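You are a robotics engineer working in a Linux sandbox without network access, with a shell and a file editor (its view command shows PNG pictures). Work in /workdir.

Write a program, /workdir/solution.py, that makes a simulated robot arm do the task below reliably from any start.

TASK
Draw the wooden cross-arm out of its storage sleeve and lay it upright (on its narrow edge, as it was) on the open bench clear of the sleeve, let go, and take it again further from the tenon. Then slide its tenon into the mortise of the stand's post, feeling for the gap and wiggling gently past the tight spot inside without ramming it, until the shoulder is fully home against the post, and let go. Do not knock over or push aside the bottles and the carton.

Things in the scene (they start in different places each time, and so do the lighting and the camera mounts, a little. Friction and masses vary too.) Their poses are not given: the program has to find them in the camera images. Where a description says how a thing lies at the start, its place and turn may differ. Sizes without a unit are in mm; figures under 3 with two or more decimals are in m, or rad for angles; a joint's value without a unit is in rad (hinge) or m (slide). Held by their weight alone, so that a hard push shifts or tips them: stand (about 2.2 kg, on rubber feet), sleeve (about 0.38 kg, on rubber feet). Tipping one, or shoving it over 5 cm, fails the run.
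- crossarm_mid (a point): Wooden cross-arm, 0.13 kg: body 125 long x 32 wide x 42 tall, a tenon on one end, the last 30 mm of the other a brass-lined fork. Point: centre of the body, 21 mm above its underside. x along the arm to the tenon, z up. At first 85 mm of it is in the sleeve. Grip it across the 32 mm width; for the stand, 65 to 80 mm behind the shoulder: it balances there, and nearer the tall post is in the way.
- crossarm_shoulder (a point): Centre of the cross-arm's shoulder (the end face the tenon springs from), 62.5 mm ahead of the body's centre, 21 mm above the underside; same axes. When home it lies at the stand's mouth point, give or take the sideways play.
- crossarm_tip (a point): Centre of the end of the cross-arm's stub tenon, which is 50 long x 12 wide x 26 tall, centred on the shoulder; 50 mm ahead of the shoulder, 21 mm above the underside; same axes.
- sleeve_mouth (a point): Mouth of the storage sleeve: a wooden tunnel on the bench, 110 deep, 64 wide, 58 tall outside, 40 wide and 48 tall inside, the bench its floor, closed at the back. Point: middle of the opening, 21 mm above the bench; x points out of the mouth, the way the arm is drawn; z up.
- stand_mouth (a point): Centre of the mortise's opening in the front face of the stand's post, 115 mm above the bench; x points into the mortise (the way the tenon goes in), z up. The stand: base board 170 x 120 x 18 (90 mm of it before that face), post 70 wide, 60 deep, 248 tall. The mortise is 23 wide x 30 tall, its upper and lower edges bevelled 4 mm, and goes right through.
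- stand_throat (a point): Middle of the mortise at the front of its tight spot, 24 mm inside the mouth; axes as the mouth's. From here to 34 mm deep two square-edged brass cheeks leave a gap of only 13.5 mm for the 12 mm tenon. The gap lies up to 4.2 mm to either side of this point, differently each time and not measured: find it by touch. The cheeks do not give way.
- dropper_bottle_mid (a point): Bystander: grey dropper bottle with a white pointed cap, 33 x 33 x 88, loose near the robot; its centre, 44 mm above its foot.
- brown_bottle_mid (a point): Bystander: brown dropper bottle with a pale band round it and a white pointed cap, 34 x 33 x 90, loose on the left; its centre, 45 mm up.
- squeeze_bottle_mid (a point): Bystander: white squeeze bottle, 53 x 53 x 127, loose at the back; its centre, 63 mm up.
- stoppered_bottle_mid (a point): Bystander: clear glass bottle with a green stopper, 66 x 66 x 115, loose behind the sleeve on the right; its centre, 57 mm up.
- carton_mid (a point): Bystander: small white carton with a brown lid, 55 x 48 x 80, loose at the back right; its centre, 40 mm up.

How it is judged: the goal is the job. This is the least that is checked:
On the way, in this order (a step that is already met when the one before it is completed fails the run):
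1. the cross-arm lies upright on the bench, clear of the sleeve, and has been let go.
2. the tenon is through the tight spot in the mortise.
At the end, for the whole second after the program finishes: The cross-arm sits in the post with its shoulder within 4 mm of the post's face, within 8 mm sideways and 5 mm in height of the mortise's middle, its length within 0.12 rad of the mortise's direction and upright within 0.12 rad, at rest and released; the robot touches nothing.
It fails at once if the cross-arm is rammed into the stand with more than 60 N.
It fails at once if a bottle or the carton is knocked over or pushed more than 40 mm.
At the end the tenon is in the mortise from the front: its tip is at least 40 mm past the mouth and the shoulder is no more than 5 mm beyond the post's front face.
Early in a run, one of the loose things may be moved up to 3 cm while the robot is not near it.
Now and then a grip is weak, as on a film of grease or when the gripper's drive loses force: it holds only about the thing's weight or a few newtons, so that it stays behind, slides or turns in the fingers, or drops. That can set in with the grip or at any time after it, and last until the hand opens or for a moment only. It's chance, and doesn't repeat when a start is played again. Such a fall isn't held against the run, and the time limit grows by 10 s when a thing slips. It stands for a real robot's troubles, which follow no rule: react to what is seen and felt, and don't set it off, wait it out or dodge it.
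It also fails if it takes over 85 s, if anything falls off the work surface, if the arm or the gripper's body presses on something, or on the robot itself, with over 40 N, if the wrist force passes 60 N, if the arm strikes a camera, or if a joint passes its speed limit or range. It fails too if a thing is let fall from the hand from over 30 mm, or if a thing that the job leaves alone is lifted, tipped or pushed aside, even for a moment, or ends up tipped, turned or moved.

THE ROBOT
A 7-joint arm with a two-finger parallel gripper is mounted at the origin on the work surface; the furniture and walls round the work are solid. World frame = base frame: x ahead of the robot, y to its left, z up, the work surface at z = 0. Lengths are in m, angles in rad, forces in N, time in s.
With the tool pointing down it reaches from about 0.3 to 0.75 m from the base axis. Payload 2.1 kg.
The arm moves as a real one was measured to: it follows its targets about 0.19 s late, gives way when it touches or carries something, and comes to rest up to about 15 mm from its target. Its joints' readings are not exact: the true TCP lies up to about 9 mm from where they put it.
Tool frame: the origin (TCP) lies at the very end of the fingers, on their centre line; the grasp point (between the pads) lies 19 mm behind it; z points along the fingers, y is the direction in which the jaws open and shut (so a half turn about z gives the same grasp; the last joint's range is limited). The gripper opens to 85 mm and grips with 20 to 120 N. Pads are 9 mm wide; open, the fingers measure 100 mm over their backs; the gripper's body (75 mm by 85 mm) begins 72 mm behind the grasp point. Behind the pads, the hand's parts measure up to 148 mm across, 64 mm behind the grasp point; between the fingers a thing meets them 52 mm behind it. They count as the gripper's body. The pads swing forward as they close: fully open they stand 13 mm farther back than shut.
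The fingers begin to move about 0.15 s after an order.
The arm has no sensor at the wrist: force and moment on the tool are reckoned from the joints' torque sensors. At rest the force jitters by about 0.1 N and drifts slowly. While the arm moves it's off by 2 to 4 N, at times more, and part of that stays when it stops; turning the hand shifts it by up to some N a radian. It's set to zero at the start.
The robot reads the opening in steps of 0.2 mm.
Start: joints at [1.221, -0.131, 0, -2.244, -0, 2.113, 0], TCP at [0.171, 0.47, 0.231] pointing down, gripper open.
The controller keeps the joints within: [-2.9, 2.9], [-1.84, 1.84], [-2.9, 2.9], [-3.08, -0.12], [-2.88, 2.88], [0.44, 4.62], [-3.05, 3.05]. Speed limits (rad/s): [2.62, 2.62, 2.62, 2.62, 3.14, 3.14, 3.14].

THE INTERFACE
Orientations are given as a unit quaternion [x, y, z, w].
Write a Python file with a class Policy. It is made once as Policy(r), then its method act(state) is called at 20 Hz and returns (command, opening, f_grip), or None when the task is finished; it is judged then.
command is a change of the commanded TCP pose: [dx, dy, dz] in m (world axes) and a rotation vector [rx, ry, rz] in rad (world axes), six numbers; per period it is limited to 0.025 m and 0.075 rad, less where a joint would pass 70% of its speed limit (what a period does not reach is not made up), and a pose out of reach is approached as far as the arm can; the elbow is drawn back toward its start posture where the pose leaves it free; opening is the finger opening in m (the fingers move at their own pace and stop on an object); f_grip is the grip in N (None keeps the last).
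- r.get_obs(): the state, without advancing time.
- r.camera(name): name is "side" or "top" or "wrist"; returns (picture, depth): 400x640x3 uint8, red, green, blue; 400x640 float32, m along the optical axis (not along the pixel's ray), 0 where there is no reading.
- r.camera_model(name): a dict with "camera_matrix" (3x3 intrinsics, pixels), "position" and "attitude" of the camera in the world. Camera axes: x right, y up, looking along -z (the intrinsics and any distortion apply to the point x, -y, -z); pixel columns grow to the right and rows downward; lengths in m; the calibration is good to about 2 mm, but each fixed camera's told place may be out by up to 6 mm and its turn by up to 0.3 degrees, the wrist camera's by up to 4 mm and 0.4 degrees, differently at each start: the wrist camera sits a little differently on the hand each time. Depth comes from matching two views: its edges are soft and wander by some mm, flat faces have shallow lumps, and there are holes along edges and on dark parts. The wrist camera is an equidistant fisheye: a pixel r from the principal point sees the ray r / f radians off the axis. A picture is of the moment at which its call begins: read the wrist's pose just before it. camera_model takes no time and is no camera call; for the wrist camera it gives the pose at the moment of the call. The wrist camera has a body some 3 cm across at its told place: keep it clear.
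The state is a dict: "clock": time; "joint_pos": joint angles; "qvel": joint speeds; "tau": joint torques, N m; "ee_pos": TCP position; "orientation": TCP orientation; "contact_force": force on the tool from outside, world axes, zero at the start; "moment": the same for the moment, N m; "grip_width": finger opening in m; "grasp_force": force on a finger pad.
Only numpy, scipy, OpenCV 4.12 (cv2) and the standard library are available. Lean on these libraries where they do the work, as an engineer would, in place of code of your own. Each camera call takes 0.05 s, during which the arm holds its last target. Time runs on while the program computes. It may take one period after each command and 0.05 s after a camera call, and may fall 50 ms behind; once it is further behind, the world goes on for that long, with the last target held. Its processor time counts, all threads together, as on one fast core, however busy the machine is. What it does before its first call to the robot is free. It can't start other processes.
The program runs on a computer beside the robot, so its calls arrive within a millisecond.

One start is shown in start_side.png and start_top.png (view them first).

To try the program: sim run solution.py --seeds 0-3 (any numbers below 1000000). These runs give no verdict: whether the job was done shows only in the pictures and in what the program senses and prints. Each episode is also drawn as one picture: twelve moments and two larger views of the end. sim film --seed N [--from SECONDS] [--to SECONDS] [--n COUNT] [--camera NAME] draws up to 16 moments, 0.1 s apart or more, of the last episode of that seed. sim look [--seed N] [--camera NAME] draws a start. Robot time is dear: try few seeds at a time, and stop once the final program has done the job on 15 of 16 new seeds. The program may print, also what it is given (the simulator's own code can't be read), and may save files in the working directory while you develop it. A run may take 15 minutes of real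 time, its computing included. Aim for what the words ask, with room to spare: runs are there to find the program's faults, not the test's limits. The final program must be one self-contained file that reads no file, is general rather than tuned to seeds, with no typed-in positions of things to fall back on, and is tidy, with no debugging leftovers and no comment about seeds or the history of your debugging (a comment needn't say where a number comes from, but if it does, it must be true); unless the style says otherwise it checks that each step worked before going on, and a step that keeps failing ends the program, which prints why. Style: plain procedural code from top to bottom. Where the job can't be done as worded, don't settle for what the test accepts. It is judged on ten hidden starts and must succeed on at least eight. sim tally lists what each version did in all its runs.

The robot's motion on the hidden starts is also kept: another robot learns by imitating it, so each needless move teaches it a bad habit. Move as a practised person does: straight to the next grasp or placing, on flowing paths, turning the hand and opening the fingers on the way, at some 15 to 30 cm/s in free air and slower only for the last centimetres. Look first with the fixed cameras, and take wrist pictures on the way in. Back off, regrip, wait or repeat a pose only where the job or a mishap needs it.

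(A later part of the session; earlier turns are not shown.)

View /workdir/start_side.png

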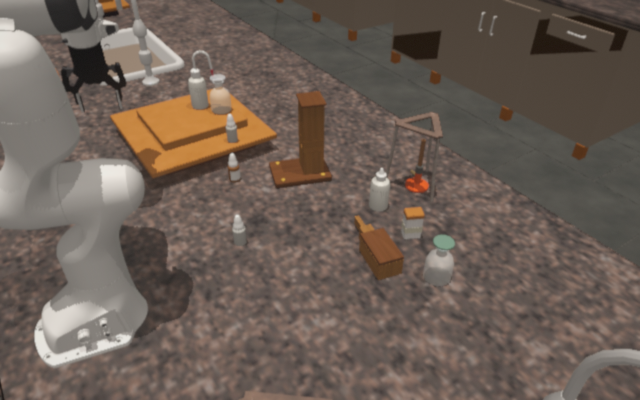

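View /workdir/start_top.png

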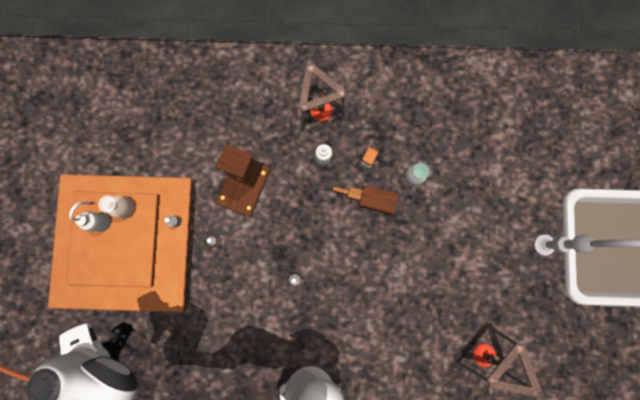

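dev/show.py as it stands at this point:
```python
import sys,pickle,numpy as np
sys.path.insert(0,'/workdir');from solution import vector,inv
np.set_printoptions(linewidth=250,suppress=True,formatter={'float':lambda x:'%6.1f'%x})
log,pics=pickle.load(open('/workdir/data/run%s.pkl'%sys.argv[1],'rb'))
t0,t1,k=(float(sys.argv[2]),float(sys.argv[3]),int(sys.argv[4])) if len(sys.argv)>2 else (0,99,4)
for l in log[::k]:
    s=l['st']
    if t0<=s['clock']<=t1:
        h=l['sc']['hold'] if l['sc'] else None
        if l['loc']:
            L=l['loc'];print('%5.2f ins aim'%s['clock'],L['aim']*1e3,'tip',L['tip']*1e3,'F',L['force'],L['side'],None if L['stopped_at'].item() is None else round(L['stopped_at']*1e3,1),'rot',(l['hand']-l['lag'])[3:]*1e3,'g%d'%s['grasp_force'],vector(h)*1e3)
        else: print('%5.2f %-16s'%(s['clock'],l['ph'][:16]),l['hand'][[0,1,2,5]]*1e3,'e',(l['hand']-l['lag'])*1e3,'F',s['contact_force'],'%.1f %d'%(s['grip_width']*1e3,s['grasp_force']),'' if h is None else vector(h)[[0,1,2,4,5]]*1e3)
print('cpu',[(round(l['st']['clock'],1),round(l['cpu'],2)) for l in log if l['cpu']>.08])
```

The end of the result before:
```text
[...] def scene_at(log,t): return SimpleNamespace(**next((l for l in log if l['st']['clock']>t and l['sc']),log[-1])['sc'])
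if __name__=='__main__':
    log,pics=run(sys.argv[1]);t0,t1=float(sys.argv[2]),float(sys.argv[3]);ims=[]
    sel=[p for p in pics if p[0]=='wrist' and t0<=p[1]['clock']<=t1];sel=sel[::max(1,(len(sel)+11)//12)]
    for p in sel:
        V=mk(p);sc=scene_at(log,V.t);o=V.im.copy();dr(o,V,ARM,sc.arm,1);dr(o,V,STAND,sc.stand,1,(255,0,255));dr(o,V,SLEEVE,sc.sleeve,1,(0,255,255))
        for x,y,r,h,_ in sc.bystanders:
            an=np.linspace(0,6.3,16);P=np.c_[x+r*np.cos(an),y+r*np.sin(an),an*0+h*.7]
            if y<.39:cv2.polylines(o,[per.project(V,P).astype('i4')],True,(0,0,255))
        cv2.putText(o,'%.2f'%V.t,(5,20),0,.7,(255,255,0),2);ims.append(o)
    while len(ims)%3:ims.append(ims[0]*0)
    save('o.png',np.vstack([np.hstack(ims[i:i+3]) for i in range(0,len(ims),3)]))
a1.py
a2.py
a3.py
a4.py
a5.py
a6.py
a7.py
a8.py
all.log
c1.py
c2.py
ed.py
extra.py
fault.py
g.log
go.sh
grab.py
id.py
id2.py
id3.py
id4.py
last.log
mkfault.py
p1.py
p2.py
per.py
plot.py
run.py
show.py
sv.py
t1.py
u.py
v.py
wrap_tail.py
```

```bash
cd /workdir && sed -n 860,1000p solution.py; cd dev; python3 show.py 3 9 21 2
```

```bash
cd /workdir && sim film --seed 3 --from 13 --to 19 --n 16
```

```text
            if side * tip[1] > span or side * (aim[1] - tip[1]) > 0.014 or -side * force[1] > 5:
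                side, span = -side, min(span + 0.001, 0.008)
                aim[1] = tip[1] + side * 0.002
        elif tip[0] < -0.002:
            aim[1:] *= np.exp(-elapsed / 0.1)
        else:
            aim[1] += give[1]
        aim[2] += give[2]
        lower = (-HANG * (tip[0] > THROAT_START + 0.003) - tilt[1]) * (1 - np.exp(-elapsed / 0.25))
        tilt = tilt * [0.8, 1, 0.8] + [0, lower, 0]
        aim[2] -= lower * 0.4 * TENON * (tip[0] > THROAT_START)

        # Forward: slow where a stop is due or the tip is not yet in line, and push no harder than PUSH.
        next_stop = THROAT_START if tip[0] < THROAT_START + 0.003 else TENON
        speed = np.clip(0.022 + 2 * (next_stop - tip[0] - 0.011), 0.022, 0.045)
        if -0.012 < tip[0] < -0.002 and (norm(tip[1:]) > 0.003 or scene.stand_seen < 0):
            speed = 0.005
        aim[0] += elapsed * np.interp(-force[0], [1.5, 2.8, PUSH, 12], [speed, 0.003, 0, -0.012])
        arm = scene.stand @ place(*aim, *tilt) @ place(-TENON)
        yield from steer(bot, vector(arm @ inv(hold)), axes.T[:2 if side else 1])
        check_holding(bot)
    raise Setback("the tenon does not go in")


def release_home(bot, scene):
    """Let go while easing the push on the shoulder, and see that the cross-arm stays there."""
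    pressed = vector(inv(scene.stand) @ hand(bot) @ scene.hold)
    scene.arm = hand(bot) @ scene.hold
    bot.target[:3] += 0.7 * (hand(bot)[:3, 3] - bot.target[:3])
    yield from let_go(bot, scene, scene.stand[:3, :3].T)
    rest_here(bot)
    watch_bench(bot, scene)
    seat = vector(inv(scene.stand) @ scene.arm)
    gap = pressed[0] - seat[0] + ARM_AXIS * abs(pressed[4])
    if scene.arm_seen < bot.looked or gap > 0.0038 or abs(seat[2]) > 0.006 or np.abs(seat[3:]).max() > 0.125:
        raise Setback("the cross-arm has not stayed home")
    print(f"home: shoulder {gap * 1000:.1f} mm from the post, hanging by {-seat[4]:.3f} rad")
    back = np.r_[-scene.stand[:3, 0], 0, 0, 0]
    yield from follow(bot, spline([bot.target, bot.target + 0.03 * UP, bot.target + 0.06 * UP + 0.03 * back]),
                      FREE_SPEED, within=0.01)


def in_mortise(scene, depth):
    tip = tip_in_stand(scene, scene.arm)
    return depth < tip[0] < TENON + 0.01 and norm(tip[1:]) < 0.015


def put_down(bot, scene):
    """Bring a badly held cross-arm to rest, so that it can be let go and taken afresh."""
    def watch():
        watch_grip(bot, scene)

    if in_mortise(scene, THROAT_END):
        return
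    if in_mortise(scene, -0.01):
        out = np.r_[-scene.stand[:3, 0], 0, 0, 0] * (tip_in_stand(scene, scene.arm)[0] + 0.015)
        yield from follow(bot, spline([bot.target, bot.target + out / 2, bot.target + out]), DRAW_SPEED,
                          watch=watch, within=0.012)
    ends = np.array([(scene.arm @ place(x))[2, 3] for x in (-ARM_LENGTH, 0)]) - ARM_AXIS
    if scene.laid and (ends.min() > 0.012 or abs(bot.target[3]) > 0.4):
        hold = scene.hold
        yield from follow(bot, plan_set_down(scene, bot.target), CARRY_SPEED,
                          lambda pose: pose + np.outer([0, 0, 1, 0], [0, 0, 0, hold[2, 3] - scene.hold[2, 3]]), watch)
    elif ends.min() > 0.003:
        down = -ends.min() * UP
        start = vector(hand(bot))
        yield from follow(bot, spline([start, start + down / 2, start + down]), DRAW_SPEED)


def relocate(bot, scene):
    """Find the cross-arm at rest, rising for a wider view if need be."""
    for height in (None, 0.15, 0.24):
        if height:
            above = vector(grip_pose(scene.arm, 0.02 if height > 0.2 else 0.06)) * [1, 1, 0, 0, 0, 1] + height * UP
            yield from follow(bot, plan_lookout(scene, bot.target, above), FREE_SPEED, within=0.02)
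        before = None
        for _ in range(5):
            yield from steer(bot, bot.target)
            arm = find_arm(look(bot, "wrist"), scene)
            if arm is None:
                break
            if before is not None and norm(arm[:3, 3] - before[:3, 3]) < 0.003:
                scene.arm, scene.arm_seen = arm, bot.looked
                return
            before = arm
    raise Failure("the cross-arm is nowhere to be seen")


def set_upright(bot, scene):
    """Roll a cross-arm that lies on its side past its tipping point, and slide the fingers off it."""
    yield from take(bot, scene, BALANCE_GRIP, BALANCE_LEEWAY)
    yield from follow(bot, plan_righting(scene, bot.target), DRAW_SPEED, within=0.002)
    scene.arm, scene.hold, bot.opening = hand(bot) @ scene.hold, None, 0.046
    for _ in range(4):
        yield from steer(bot, bot.target)
    lean = matrix(bot.target)[:2, 2]
    clear = bot.target + np.r_[0.035 * lean / norm(lean), 0.006, 0, 0, 0]
    above = clear * [1, 1, 0, 0, 0, 1] + 0.09 * UP
    yield from follow(bot, spline([bot.target, clear, clear + 0.05 * UP, above]), DRAW_SPEED, within=0.01)
    bot.opening = OPENING


def recover(bot, scene):
    """After a setback: get the cross-arm out of the hand and at rest upright, and find where it is."""
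    if bot.opening == 0:
        view = look(bot, "wrist")
        arm = fit_held(view, scene)
        if arm is not None and bot.state["grip_width"] > 0.024:
            scene.arm, scene.hold = arm, inv(view.hand) @ arm
            yield from put_down(bot, scene)
    yield from let_go(bot, scene)
    yield from relocate(bot, scene)
    if on_its_side(scene.arm):
        yield from set_upright(bot, scene)
        yield from relocate(bot, scene)
    if on_its_side(scene.arm):
        raise Setback("the cross-arm still lies on its side")
    scene.laid = scene.laid or lies_clear(scene)


def job(bot):
    scene = survey(bot)
    for attempt in range(ATTEMPTS):
        try:
            if attempt:
                yield from recover(bot, scene)
            if not scene.laid:
                yield from take(bot, scene, FRONT_GRIP, FRONT_LEEWAY)
                yield from draw_out(bot, scene)
            yield from take(bot, scene, BALANCE_GRIP, BALANCE_LEEWAY)
            if not in_mortise(scene, 0):
                yield from carry(bot, scene)
            yield from insert(bot, scene)
            yield from release_home(bot, scene)
            return
        except Setback as setback:
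            print(f"{bot.state['clock']:.1f} s: {setback}")
    raise Failure(f"still not done after {ATTEMPTS} attempts")


class Policy:
 9.00 carry/follow     [ 525.4 -199.6   12.4 1492.9] e [   0.6    0.3    1.3   -4.4   -0.7    5.1] F [  -0.1   -0.1   -2.5] 28.9 99 [  72.4    0.8    8.9   -1.6   -5.0]
 9.10 carry/follow     [ 524.8 -199.6   12.5 1495.2] e [   0.1    0.3    1.5   -0.8   -0.5    7.4] F [  -0.5    0.1   -3.5] 28.9 98 [  72.4    0.8    8.9   -1.6   -5.0]
 9.25 carry/follow     [ 524.0 -198.2   16.8 1485.3] e [  -0.7    0.2   -4.1   10.5   -2.5    3.8] F [  -0.9   -0.8   -3.9] 28.9 98 [  72.5    0.7    8.9   -1.3   -6.5]
 9.35 carry/follow     [ 525.0 -195.3   26.1 1465.1] e [   0.5   -1.3   -7.4   11.8   -4.2    3.2] F [  -1.7   -0.4   -4.2] 28.9 99 [  72.5    0.7    8.9   -1.3   -6.5]
 9.45 carry/follow     [ 527.3 -190.2   38.4 1429.4] e [   3.0   -3.3   -5.8   10.6   -5.2   -2.0] F [  -1.3   -1.5   -3.4] 28.9 99 [  72.5    0.7    8.9   -1.3   -6.5]
 9.60 carry/follow     [ 529.5 -172.4   58.0 1344.0] e [   6.0   -3.0   -1.3    9.3   -5.3  -11.1] F [  -0.4   -1.1   -2.3] 28.9 99 [  72.4    0.5    8.9   -3.7   -8.8]
 9.70 carry/follow     [ 529.4 -154.9   68.2 1283.5] e [   6.6   -2.1   -0.2    9.4   -5.4    0.3] F [  -0.4   -1.6   -1.7] 28.9 99 [  72.4    0.5    8.9   -3.7   -8.8]
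 9.85 carry/follow     [ 527.2 -124.3   77.6 1169.4] e [   5.4    2.4   -0.8   13.6   -4.0   -1.0] F [  -0.5   -1.0   -3.0] 28.9 99 [  72.4    0.7    8.7    0.3   -6.1]
 9.95 carry/follow     [ 525.7 -104.2   81.8 1095.7] e [   4.7    2.1   -2.5   15.2   -2.8   13.4] F [   0.2   -0.3   -1.3] 28.9 98 [  72.4    0.7    8.7    0.3   -6.1]
10.05 carry/follow     [ 524.8  -86.0   85.2 1015.2] e [   4.4    2.2   -3.3   15.5   -2.1   10.8] F [  -0.2   -0.3   -3.0] 28.9 98 [  72.4    0.7    8.7    0.3   -6.1]
10.20 carry/follow     [ 523.2  -57.6   89.8  889.8] e [   3.9    2.9   -4.3   19.2    2.1    3.6] F [  -0.3   -1.3   -1.7] 34.8 0 [  72.3    0.6    8.7    1.6   -7.4]
10.30 carry/follow     [ 523.4  -39.3   94.1  818.4] e [   4.8    2.1   -3.2   17.3    1.7   11.3] F [  -0.4   -2.3   -1.5] 40.0 0 [  72.3    0.6    8.7    1.6   -7.4]
10.50 recover/let_go   [ 522.2    0.7  100.9  656.2] e [   5.0    3.1   -1.3   18.7    2.8    3.8] F [  -1.2   -1.0   -0.3] 40.0 0 
10.60 recover/let_go   [ 520.9   18.0  102.8  609.2] e [   4.5    0.6   -1.2   19.0    4.1   32.9] F [  -0.5    0.9   -1.6] 26.6 0 
10.70 recover/let_go   [ 520.1   26.2  103.2  581.0] e [   4.1   -1.6   -1.6   18.6    4.6   44.6] F [   0.2   -0.5   -2.0] 25.1 0 
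10.80 recover/let_go   [ 519.7   27.8  102.9  559.7] e [   3.6   -0.0   -1.9   17.9    5.9   23.3] F [   0.2   -1.2   -1.8] 40.0 0 
10.95 recover/relocate [ 518.9   27.4  102.1  540.8] e [   2.9   -0.4   -2.7   17.0    8.6    4.5] F [   0.1   -0.9   -1.5] 62.5 0 
11.10 recover/set_upri [ 518.2   26.9  102.3  534.5] e [   2.2   -0.9   -2.5   14.7    9.8   -1.8] F [   0.5   -1.1   -1.7] 66.0 0 
11.20 recover/set_upri [ 516.4   26.7  102.4  525.2] e [   0.4   -1.2   -2.4   14.6   10.9  -11.2] F [   1.2   -0.8   -1.2] 66.0 0 
11.35 recover/set_upri [ 505.9   26.3   98.2  490.2] e [  -2.4   -1.5   -2.4   13.9   13.6  -22.1] F [   0.7   -0.6   -1.6] 66.0 0 
11.45 recover/set_upri [ 494.5   25.9   91.5  462.3] e [  -2.6   -1.7   -2.5   11.8   14.9  -14.6] F [  -0.6   -0.5   -2.2] 66.0 0 
11.55 recover/set_upri [ 483.3   25.5   84.2  433.8] e [  -2.7   -1.8   -2.7    9.6   16.4   -8.2] F [  -0.4   -1.4   -1.8] 66.0 0 
11.70 recover/set_upri [ 470.9   24.9   73.2  401.1] e [  -2.9   -2.2   -3.2    6.3   17.6   -3.1] F [  -0.9   -1.4   -2.4] 66.0 0 
11.80 recover/set_upri [ 465.9   24.8   68.0  390.9] e [  -4.0   -2.2   -1.9    5.4   17.2   -1.3] F [  -0.9   -1.4   -2.1] 66.0 0 
11.95 recover/set_upri [ 464.2   24.6   62.1  384.2] e [  -4.9   -2.5    1.7    2.7   12.1   -5.0] F [   0.2   -0.8   -1.7] 66.0 0 
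12.05 recover/set_upri [ 464.4   24.7   56.8  382.8] e [  -4.8   -2.3    3.7    2.2    9.5   -6.0] F [  -0.6   -1.2   -1.6] 66.0 0 
12.15 recover/set_upri [ 464.8   24.9   50.6  383.0] e [  -4.5   -2.2    3.7    2.1    8.4   -5.9] F [   0.0   -1.0   -1.9] 66.0 0 
12.30 recover/set_upri [ 465.5   25.1   39.5  383.9] e [  -4.0   -2.1    2.1    1.8    7.2   -6.0] F [   0.1   -1.3   -1.7] 66.0 0 
12.40 recover/set_upri [ 465.3   25.4   32.2  385.0] e [  -4.4   -1.8    1.3    2.1    7.9   -5.3] F [   0.0   -1.7   -1.0] 66.0 0 
12.55 recover/set_upri [ 465.0   25.5   24.2  386.4] e [  -4.7   -1.8    1.1    2.0    9.0   -3.5] F [  -0.5   -0.8   -2.1] 66.0 0 
12.65 recover/set_upri [ 464.9   25.7   22.4  386.8] e [  -4.9   -1.6    2.0    2.1    9.0   -2.6] F [  -0.1   -0.9   -2.4] 66.0 0 
12.75 recover/set_upri [ 465.6   25.9   22.5  387.0] e [  -4.3   -1.4    2.4    1.5    6.9   -2.2] F [  -0.3   -1.2   -2.1] 66.0 0 
12.90 recover/set_upri [ 467.0   26.3   23.0  387.4] e [  -3.0   -1.1    3.0    0.1    3.5   -1.4] F [  -0.6   -0.6   -2.0] 66.0 0 
13.05 recover/set_upri [ 467.6   26.6   23.4  387.9] e [  -2.4   -0.9    3.3   -0.4    2.1   -0.7] F [  -0.5   -0.7   -2.2] 66.0 0 
13.15 recover/set_upri [ 467.9   26.7   23.4  388.1] e [  -2.1   -0.7    3.4   -0.6    1.5   -0.6] F [  -0.6   -0.8   -2.4] 52.6 0 
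13.25 recover/set_upri [ 468.7   26.8   23.9  388.5] e [  -1.3   -0.6    3.8   -1.3   -0.3   -0.2] F [  -0.5   -0.8   -2.2] 38.5 59 
13.45 recover/set_upri [ 469.9   27.0   24.4  388.8] e [  -0.1   -0.4    4.3   -2.0   -2.4    0.0] F [  -1.5   -1.2   -0.1] 36.2 100 [  74.9    0.7   -8.8    5.5   -1.7]
13.55 recover/set_upri [ 470.4   27.0   24.7  388.7] e [   0.3   -0.4    4.6   -2.2   -3.1   -0.0] F [  -1.2   -0.7   -4.4] 36.2 100 [  74.9    0.7   -8.8    5.5   -1.7]
13.65 recover/set_upri [ 473.0   27.2   26.7  388.9] e [   2.8   -0.2    1.9   -5.1   -4.8   -0.3] F [  -0.4   -0.3   -4.7] 36.2 100 [  74.9    0.7   -8.8    5.5   -1.7]
13.75 recover/set_upri [ 475.8   28.1   32.3  391.7] e [   4.4    1.0   -3.9   -4.5    0.7   -0.2] F [  -1.8   -0.6   -3.9] 36.2 100 [  74.9    0.7   -8.8    5.5   -1.7]
13.85 recover/set_upri [ 479.0   28.1   41.3  397.3] e [   5.2    1.6   -6.0   -5.6    6.4   -0.4] F [  -0.3   -0.8   -3.4] 36.2 100 [  74.9    0.7   -8.8    5.5   -1.7]
13.95 recover/set_upri [ 482.1   26.1   50.8  404.7] e [   4.8    0.5   -5.2   -8.7   10.6   -1.3] F [  -0.2    0.1   -2.4] 36.2 100 [  74.9    0.7   -8.8    5.5   -1.7]
14.05 recover/set_upri [ 483.5   23.2   59.2  413.5] e [   2.2   -1.4   -2.8  -10.0   13.9   -1.8] F [  -0.8   -0.2   -2.6] 36.2 100 [  74.9    0.7   -8.8    5.5   -1.7]
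14.15 recover/set_upri [ 484.3   20.9   66.5  423.6] e [  -1.1   -2.7    0.1   -9.6   14.9   -1.5] F [  -1.1   -0.3   -2.5] 36.2 100 [  74.9    0.7   -8.8    5.5   -1.7]
14.25 recover/set_upri [ 486.1   19.9   71.4  435.1] e [  -3.6   -2.6    1.7   -8.1   15.0   -0.1] F [  -0.5   -0.7   -2.8] 36.2 100 [  74.9    0.7   -8.8    5.5   -1.7]
14.35 recover/set_upri [ 489.0   19.9   73.7  447.5] e [  -5.0   -1.5    1.7   -6.1   15.2    2.1] F [  -0.0   -0.9   -3.2] 36.2 100 [  74.9    0.7   -8.8    5.5   -1.7]
14.45 recover/set_upri [ 492.9   20.4   74.0  460.3] e [  -5.4    0.1    0.5   -4.0   15.5    4.6] F [  -0.3   -1.6   -3.4] 36.2 100 [  74.9    0.7   -8.8    5.5   -1.7]
14.55 recover/set_upri [ 497.4   20.7   73.3  472.8] e [  -5.2    1.5   -1.3   -2.1   15.6    6.9] F [  -1.4   -0.6   -3.3] 36.2 100 [  74.9    0.7   -8.8    5.5   -1.7]
14.65 recover/set_upri [ 502.2   20.5   72.5  484.9] e [  -4.7    2.4   -2.7   -0.4   14.9    8.6] F [  -2.1   -1.1   -3.7] 36.2 100 [  74.9    0.7   -8.8    5.5   -1.7]
14.75 recover/set_upri [ 507.2   19.9   72.1  496.4] e [  -4.1    2.9   -3.6    0.9   13.4    9.8] F [  -1.8   -0.2   -3.5] 36.2 100 [  74.9    0.7   -8.8    5.5   -1.7]
14.85 recover/set_upri [ 512.2   19.0   72.1  507.3] e [  -3.5    3.1   -3.9    1.6   11.2   10.4] F [  -0.8   -1.6   -2.8] 36.2 100 [  74.9    0.7   -8.8    5.5   -1.7]
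14.95 recover/set_upri [ 517.1   18.0   72.4  517.9] e [  -2.9    3.2   -3.8    1.7    8.8   10.7] F [  -0.8   -0.8   -3.4] 36.2 100 [  74.9    0.7   -8.8    5.5   -1.7]
15.05 recover/set_upri [ 522.0   17.0   72.4  528.2] e [  -2.4    3.2   -3.5    1.3    6.6   10.7] F [  -1.8   -2.0   -3.5] 36.2 100 [  74.9    0.7   -8.8    5.5   -1.7]
15.15 recover/set_upri [ 526.9   15.7   71.7  537.8] e [  -1.8    3.1   -3.6   -0.9    4.3   10.0] F [  -0.1   -1.7   -2.6] 36.2 100 [  74.9    0.7   -8.8    5.5   -1.7]
15.25 recover/set_upri [ 532.0   13.9   69.2  544.5] e [  -0.8    2.3   -4.8   -7.8    0.9    7.0] F [  -0.0   -1.3   -2.0] 36.2 100 [  74.9    0.7   -8.8    5.5   -1.7]
15.35 recover/set_upri [ 536.7   11.5   64.6  547.7] e [   0.6    0.8   -7.2  -16.4   -3.5    2.3] F [   0.2   -1.2   -2.8] 36.2 100 [  74.9    0.7   -8.8    5.5   -1.7]
15.45 recover/set_upri [ 541.5    9.0   57.9  544.3] e [   3.1   -1.2  -10.4  -27.3   -9.5   -6.3] F [   0.4   -2.3   -3.5] 36.2 100 [  74.9    0.7   -8.8    5.5   -1.7]
15.55 recover/set_upri [ 545.7    7.1   51.4  537.7] e [   6.6   -2.9  -12.2  -33.2  -15.4  -14.9] F [   0.6   -2.0   -4.2] 36.2 100 [  74.9    0.7   -8.8    5.5   -1.7]
15.65 recover/set_upri [ 547.8    7.2   47.7  534.8] e [   8.6   -2.8  -10.6  -29.0  -18.9  -17.9] F [   0.8   -1.3   -2.8] 36.2 100 [  74.9    0.7   -8.8    5.5   -1.7]
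15.75 recover/set_upri [ 548.6    8.6   45.3  534.7] e [   9.4   -1.4   -7.6  -24.2  -21.1  -18.0] F [   1.7   -1.2   -2.8] 36.2 100 [  74.9    0.7   -8.8    5.5   -1.7]
15.85 recover/set_upri [ 548.3   10.0   42.7  536.9] e [   9.1    0.0   -4.7  -20.3  -20.9  -15.8] F [   1.6   -1.4   -2.5] 36.2 100 [  74.9    0.7   -8.8    5.5   -1.7]
15.95 recover/set_upri [ 546.7   10.6   39.2  541.4] e [   7.5    0.6   -2.9  -17.6  -17.7  -11.3] F [   1.5   -1.5   -1.8] 36.2 100 [  74.9    0.7   -8.8    5.5   -1.7]
16.05 recover/set_upri [ 544.9   10.5   34.9  545.4] e [   5.6    0.5   -1.8  -14.6  -13.5   -7.3] F [   1.0   -1.8   -3.0] 36.2 100 [  74.9    0.7   -8.8    5.5   -1.7]
16.15 recover/set_upri [ 545.6   10.2   34.1  548.8] e [   6.4    0.2    2.0  -15.1  -17.7   -3.8] F [   0.3   -1.6   -0.8] 36.2 100 [  74.9    0.7   -8.8    5.5   -1.7]
16.25 recover/set_upri [ 545.5    9.7   34.1  550.6] e [   6.3   -0.3    4.1  -15.3  -18.7   -2.1] F [  -0.1   -1.4    0.0] 36.2 100 [  74.9    0.7   -8.8    5.5   -1.7]
16.35 recover/set_upri [ 545.1    9.4   34.1  551.9] e [   5.9   -0.6    4.2  -14.5  -19.5   -0.8] F [   0.1   -1.3    0.6] 36.2 100 [  74.9    0.7   -8.8    5.5   -1.7]
16.45 recover/set_upri [ 544.6    9.4   34.3  553.7] e [   5.3   -0.5    4.4  -12.9  -20.2    1.0] F [  -0.2   -1.4    1.5] 36.2 100 [  74.9    0.7   -8.8    5.5   -1.7]
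16.55 recover/set_upri [ 543.9    9.5   34.5  555.7] e [   4.7   -0.5    4.6  -11.1  -20.5    3.0] F [  -0.4   -1.4    1.8] 36.2 100 [  74.9    0.7   -8.8    5.5   -1.7]
16.65 recover/set_upri [ 543.3    9.4   34.7  557.1] e [   4.1   -0.6    4.8   -9.6  -20.5    4.4] F [  -0.5   -1.3    2.4] 36.2 100 
16.75 recover/set_upri [ 543.0    9.2   34.9  557.1] e [   3.8   -0.8    5.0   -8.7  -19.4    4.4] F [  -0.3   -1.5    2.7] 36.2 100 
16.85 recover/set_upri [ 542.8    9.3   35.1  556.5] e [   3.6   -0.7    5.2   -8.0  -17.9    3.9] F [   0.7   -2.3    3.5] 42.3 0 
16.95 recover/set_upri [ 542.8    9.5   35.6  555.1] e [   3.6   -0.4    5.6   -6.1  -16.4    2.4] F [   1.0   -1.5    3.8] 46.1 0 
17.05 recover/set_upri [ 541.9    8.8   37.1  557.5] e [   2.4   -0.8    7.0   -0.6  -10.3    4.9] F [   0.6    0.4    3.1] 46.1 0 
17.15 recover/set_upri [ 541.7    6.1   39.9  563.3] e [  -0.1    0.2    8.9    8.6   -2.4   10.6] F [   0.0    1.4    2.7] 46.1 0 
17.25 recover/set_upri [ 544.3   -0.2   43.0  565.2] e [  -2.5    2.3    8.8   13.0    3.3   12.5] F [   0.8    0.9    0.6] 46.1 0 
17.35 recover/set_upri [ 547.8   -8.6   45.8  560.3] e [  -4.4    2.6    5.6   13.7    8.0    7.6] F [   0.2   -0.1   -1.1] 46.1 0 
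17.45 recover/set_upri [ 550.7  -15.7   50.6  552.8] e [  -4.9    1.1    2.8   15.7    8.3    0.1] F [   0.0   -0.7   -1.9] 46.1 0 
17.55 recover/set_upri [ 554.2  -19.9   55.6  544.9] e [  -2.9   -0.7   -1.1   12.7    5.5   -7.8] F [   0.0   -0.9   -2.2] 46.1 0 
17.65 recover/set_upri [ 557.0  -22.4   59.9  545.9] e [  -0.5   -2.6   -4.9    9.6    1.2   -6.8] F [   0.0   -1.1   -2.5] 46.1 0 
17.75 recover/set_upri [ 563.3  -23.8   63.7  543.7] e [   5.7   -3.9   -6.5    4.9   -8.2   -9.0] F [   0.7   -0.9   -1.9] 46.1 0 
17.85 recover/set_upri [ 568.8  -24.1   68.9  541.6] e [  11.3   -4.3   -5.6    5.5  -14.5  -11.1] F [   0.5   -0.1   -2.1] 46.1 0 
17.95 recover/set_upri [ 571.9  -22.9   75.3  544.4] e [  14.4   -3.0   -2.4    6.4  -16.2   -8.3] F [   0.8   -0.9   -1.6] 46.1 0 
18.05 recover/set_upri [ 572.5  -20.3   81.3  549.8] e [  15.0   -0.4    1.1    5.2  -15.0   -2.9] F [   0.0   -2.3   -1.7] 46.1 0 
18.15 recover/set_upri [ 571.0  -17.4   85.3  555.2] e [  13.5    2.4    3.3    4.2  -12.3    2.5] F [   1.5   -2.1   -0.6] 46.1 0 
18.25 recover/set_upri [ 567.8  -15.8   87.0  556.7] e [  10.3    4.1    3.5    4.5   -6.4    4.0] F [   1.4   -2.2   -0.6] 46.1 0 
18.35 recover/set_upri [ 563.9  -16.0   86.8  553.9] e [   6.4    3.9    2.1    5.4    1.6    1.3] F [   2.1   -1.8   -0.6] 46.1 0 
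18.45 recover/set_upri [ 560.6  -17.2   85.9  552.0] e [   3.1    2.6    0.1    6.2    5.8   -0.7] F [   1.5   -2.5   -1.5] 46.1 0 
18.55 recover/set_upri [ 558.1  -18.7   85.2  551.1] e [   0.6    1.1   -1.5    6.7    7.3   -1.5] F [   1.6   -2.1   -1.9] 46.1 0 
18.65 recover/set_upri [ 556.4  -19.9   85.1  551.1] e [  -1.1   -0.0   -2.3    6.5    7.6   -1.6] F [   1.3   -1.3   -2.1] 46.1 0 
18.75 recover/set_upri [ 555.4  -20.4   85.7  551.7] e [  -2.1   -0.5   -2.4    5.6    7.7   -1.0] F [   0.6   -1.0   -2.1] 46.1 0 
18.85 recover/set_upri [ 554.7  -20.3   86.6  552.7] e [  -2.8   -0.5   -2.0    4.6    7.7   -0.0] F [   0.9   -0.4   -1.7] 46.1 0 
18.95 recover/set_upri [ 553.5  -19.3   87.7  554.5] e [  -4.0    0.6   -1.4    8.0    8.6    1.8] F [   1.0   -0.8   -1.7] 46.1 0 
19.05 recover/set_upri [ 551.6  -17.5   88.5  556.8] e [  -5.9    2.4   -0.9   16.4   10.5    4.1] F [   0.4   -0.9   -1.5] 46.1 0 
19.15 recover/set_upri [ 550.0  -16.3   89.0  558.4] e [  -7.5    3.5   -0.7   21.7   12.2    5.7] F [  -0.1   -0.8   -1.5] 46.1 0 
19.30 recover/relocate [ 548.7  -15.5   89.9  558.4] e [  -8.8    4.3    0.0   27.9   10.3    5.7] F [  -0.2   -1.1   -0.7] 46.1 0 
19.45 recover/relocate [ 548.7  -16.9   89.5  557.4] e [  -8.8    3.0   -0.5   29.8   11.5    4.7] F [  -0.3   -1.3   -0.5] 59.4 0 
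19.65 recover/set_upri [ 551.2  -20.2   89.9  554.9] e [  -6.3   -0.3   -0.1   16.9    9.8    2.2] F [   0.0   -1.9   -1.0] 66.0 0 
19.75 recover/set_upri [ 552.2  -20.6   90.1  553.9] e [  -5.3   -0.8    0.1   12.9    8.1    1.2] F [   0.1   -2.0   -0.6] 66.0 0 
19.85 recover/set_upri [ 552.7  -17.6   89.2  549.7] e [  -4.2    0.6   -0.4    8.7    5.6   -2.3] F [   0.8   -2.3   -0.3] 66.0 0 
20.00 recover/set_upri [ 548.5   -3.4   83.8  543.0] e [  -3.1    0.8   -2.6    5.7    5.8   -2.8] F [   0.5   -0.2    0.2] 66.0 0 
20.10 recover/set_upri [ 543.7    9.2   79.2  539.9] e [  -3.0    0.5   -3.6    5.2    7.5   -0.2] F [  -0.2   -1.4   -1.7] 66.0 0 
20.25 recover/set_upri [ 536.5   25.5   71.6  534.8] e [  -4.3    1.5   -4.5    5.1   11.3    2.8] F [  -1.0   -1.6   -1.3] 66.0 0 
20.35 recover/set_upri [ 532.9   31.4   67.8  533.0] e [  -5.7    1.5   -2.6    4.8   11.6    4.8] F [  -2.0   -0.4   -1.6] 66.0 0 
20.45 recover/set_upri [ 531.3   32.9   65.4  531.2] e [  -6.7    1.4   -0.3    3.9    9.8    4.1] F [  -1.4   -0.5   -1.7] 66.0 0 
20.60 recover/set_upri [ 531.6   30.7   60.8  527.7] e [  -6.4   -0.6    2.0    1.6    6.1    0.1] F [  -0.5   -1.0   -1.4] 66.0 0 
20.70 recover/set_upri [ 532.1   29.4   56.5  525.9] e [  -5.9   -1.8    2.3    1.2    5.2   -1.9] F [  -0.9   -1.1   -1.0] 66.0 0 
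20.85 recover/set_upri [ 532.7   28.9   48.3  525.7] e [  -5.4   -2.3    1.0    1.1    4.3   -1.8] F [  -0.6   -1.5   -1.3] 66.0 0 
20.95 recover/set_upri [ 532.8   29.5   42.5  525.9] e [  -5.4   -1.7    0.5    1.6    4.2   -1.2] F [   0.3   -0.9   -1.3] 66.0 0 
cpu [(0.1, 0.08), (10.5, 0.1), (13.4, 0.1), (47.8, 0.1)]
```

```text
picture: /workdir/pics/part_2_3.png
```

View /workdir/pics/part_2_3.png

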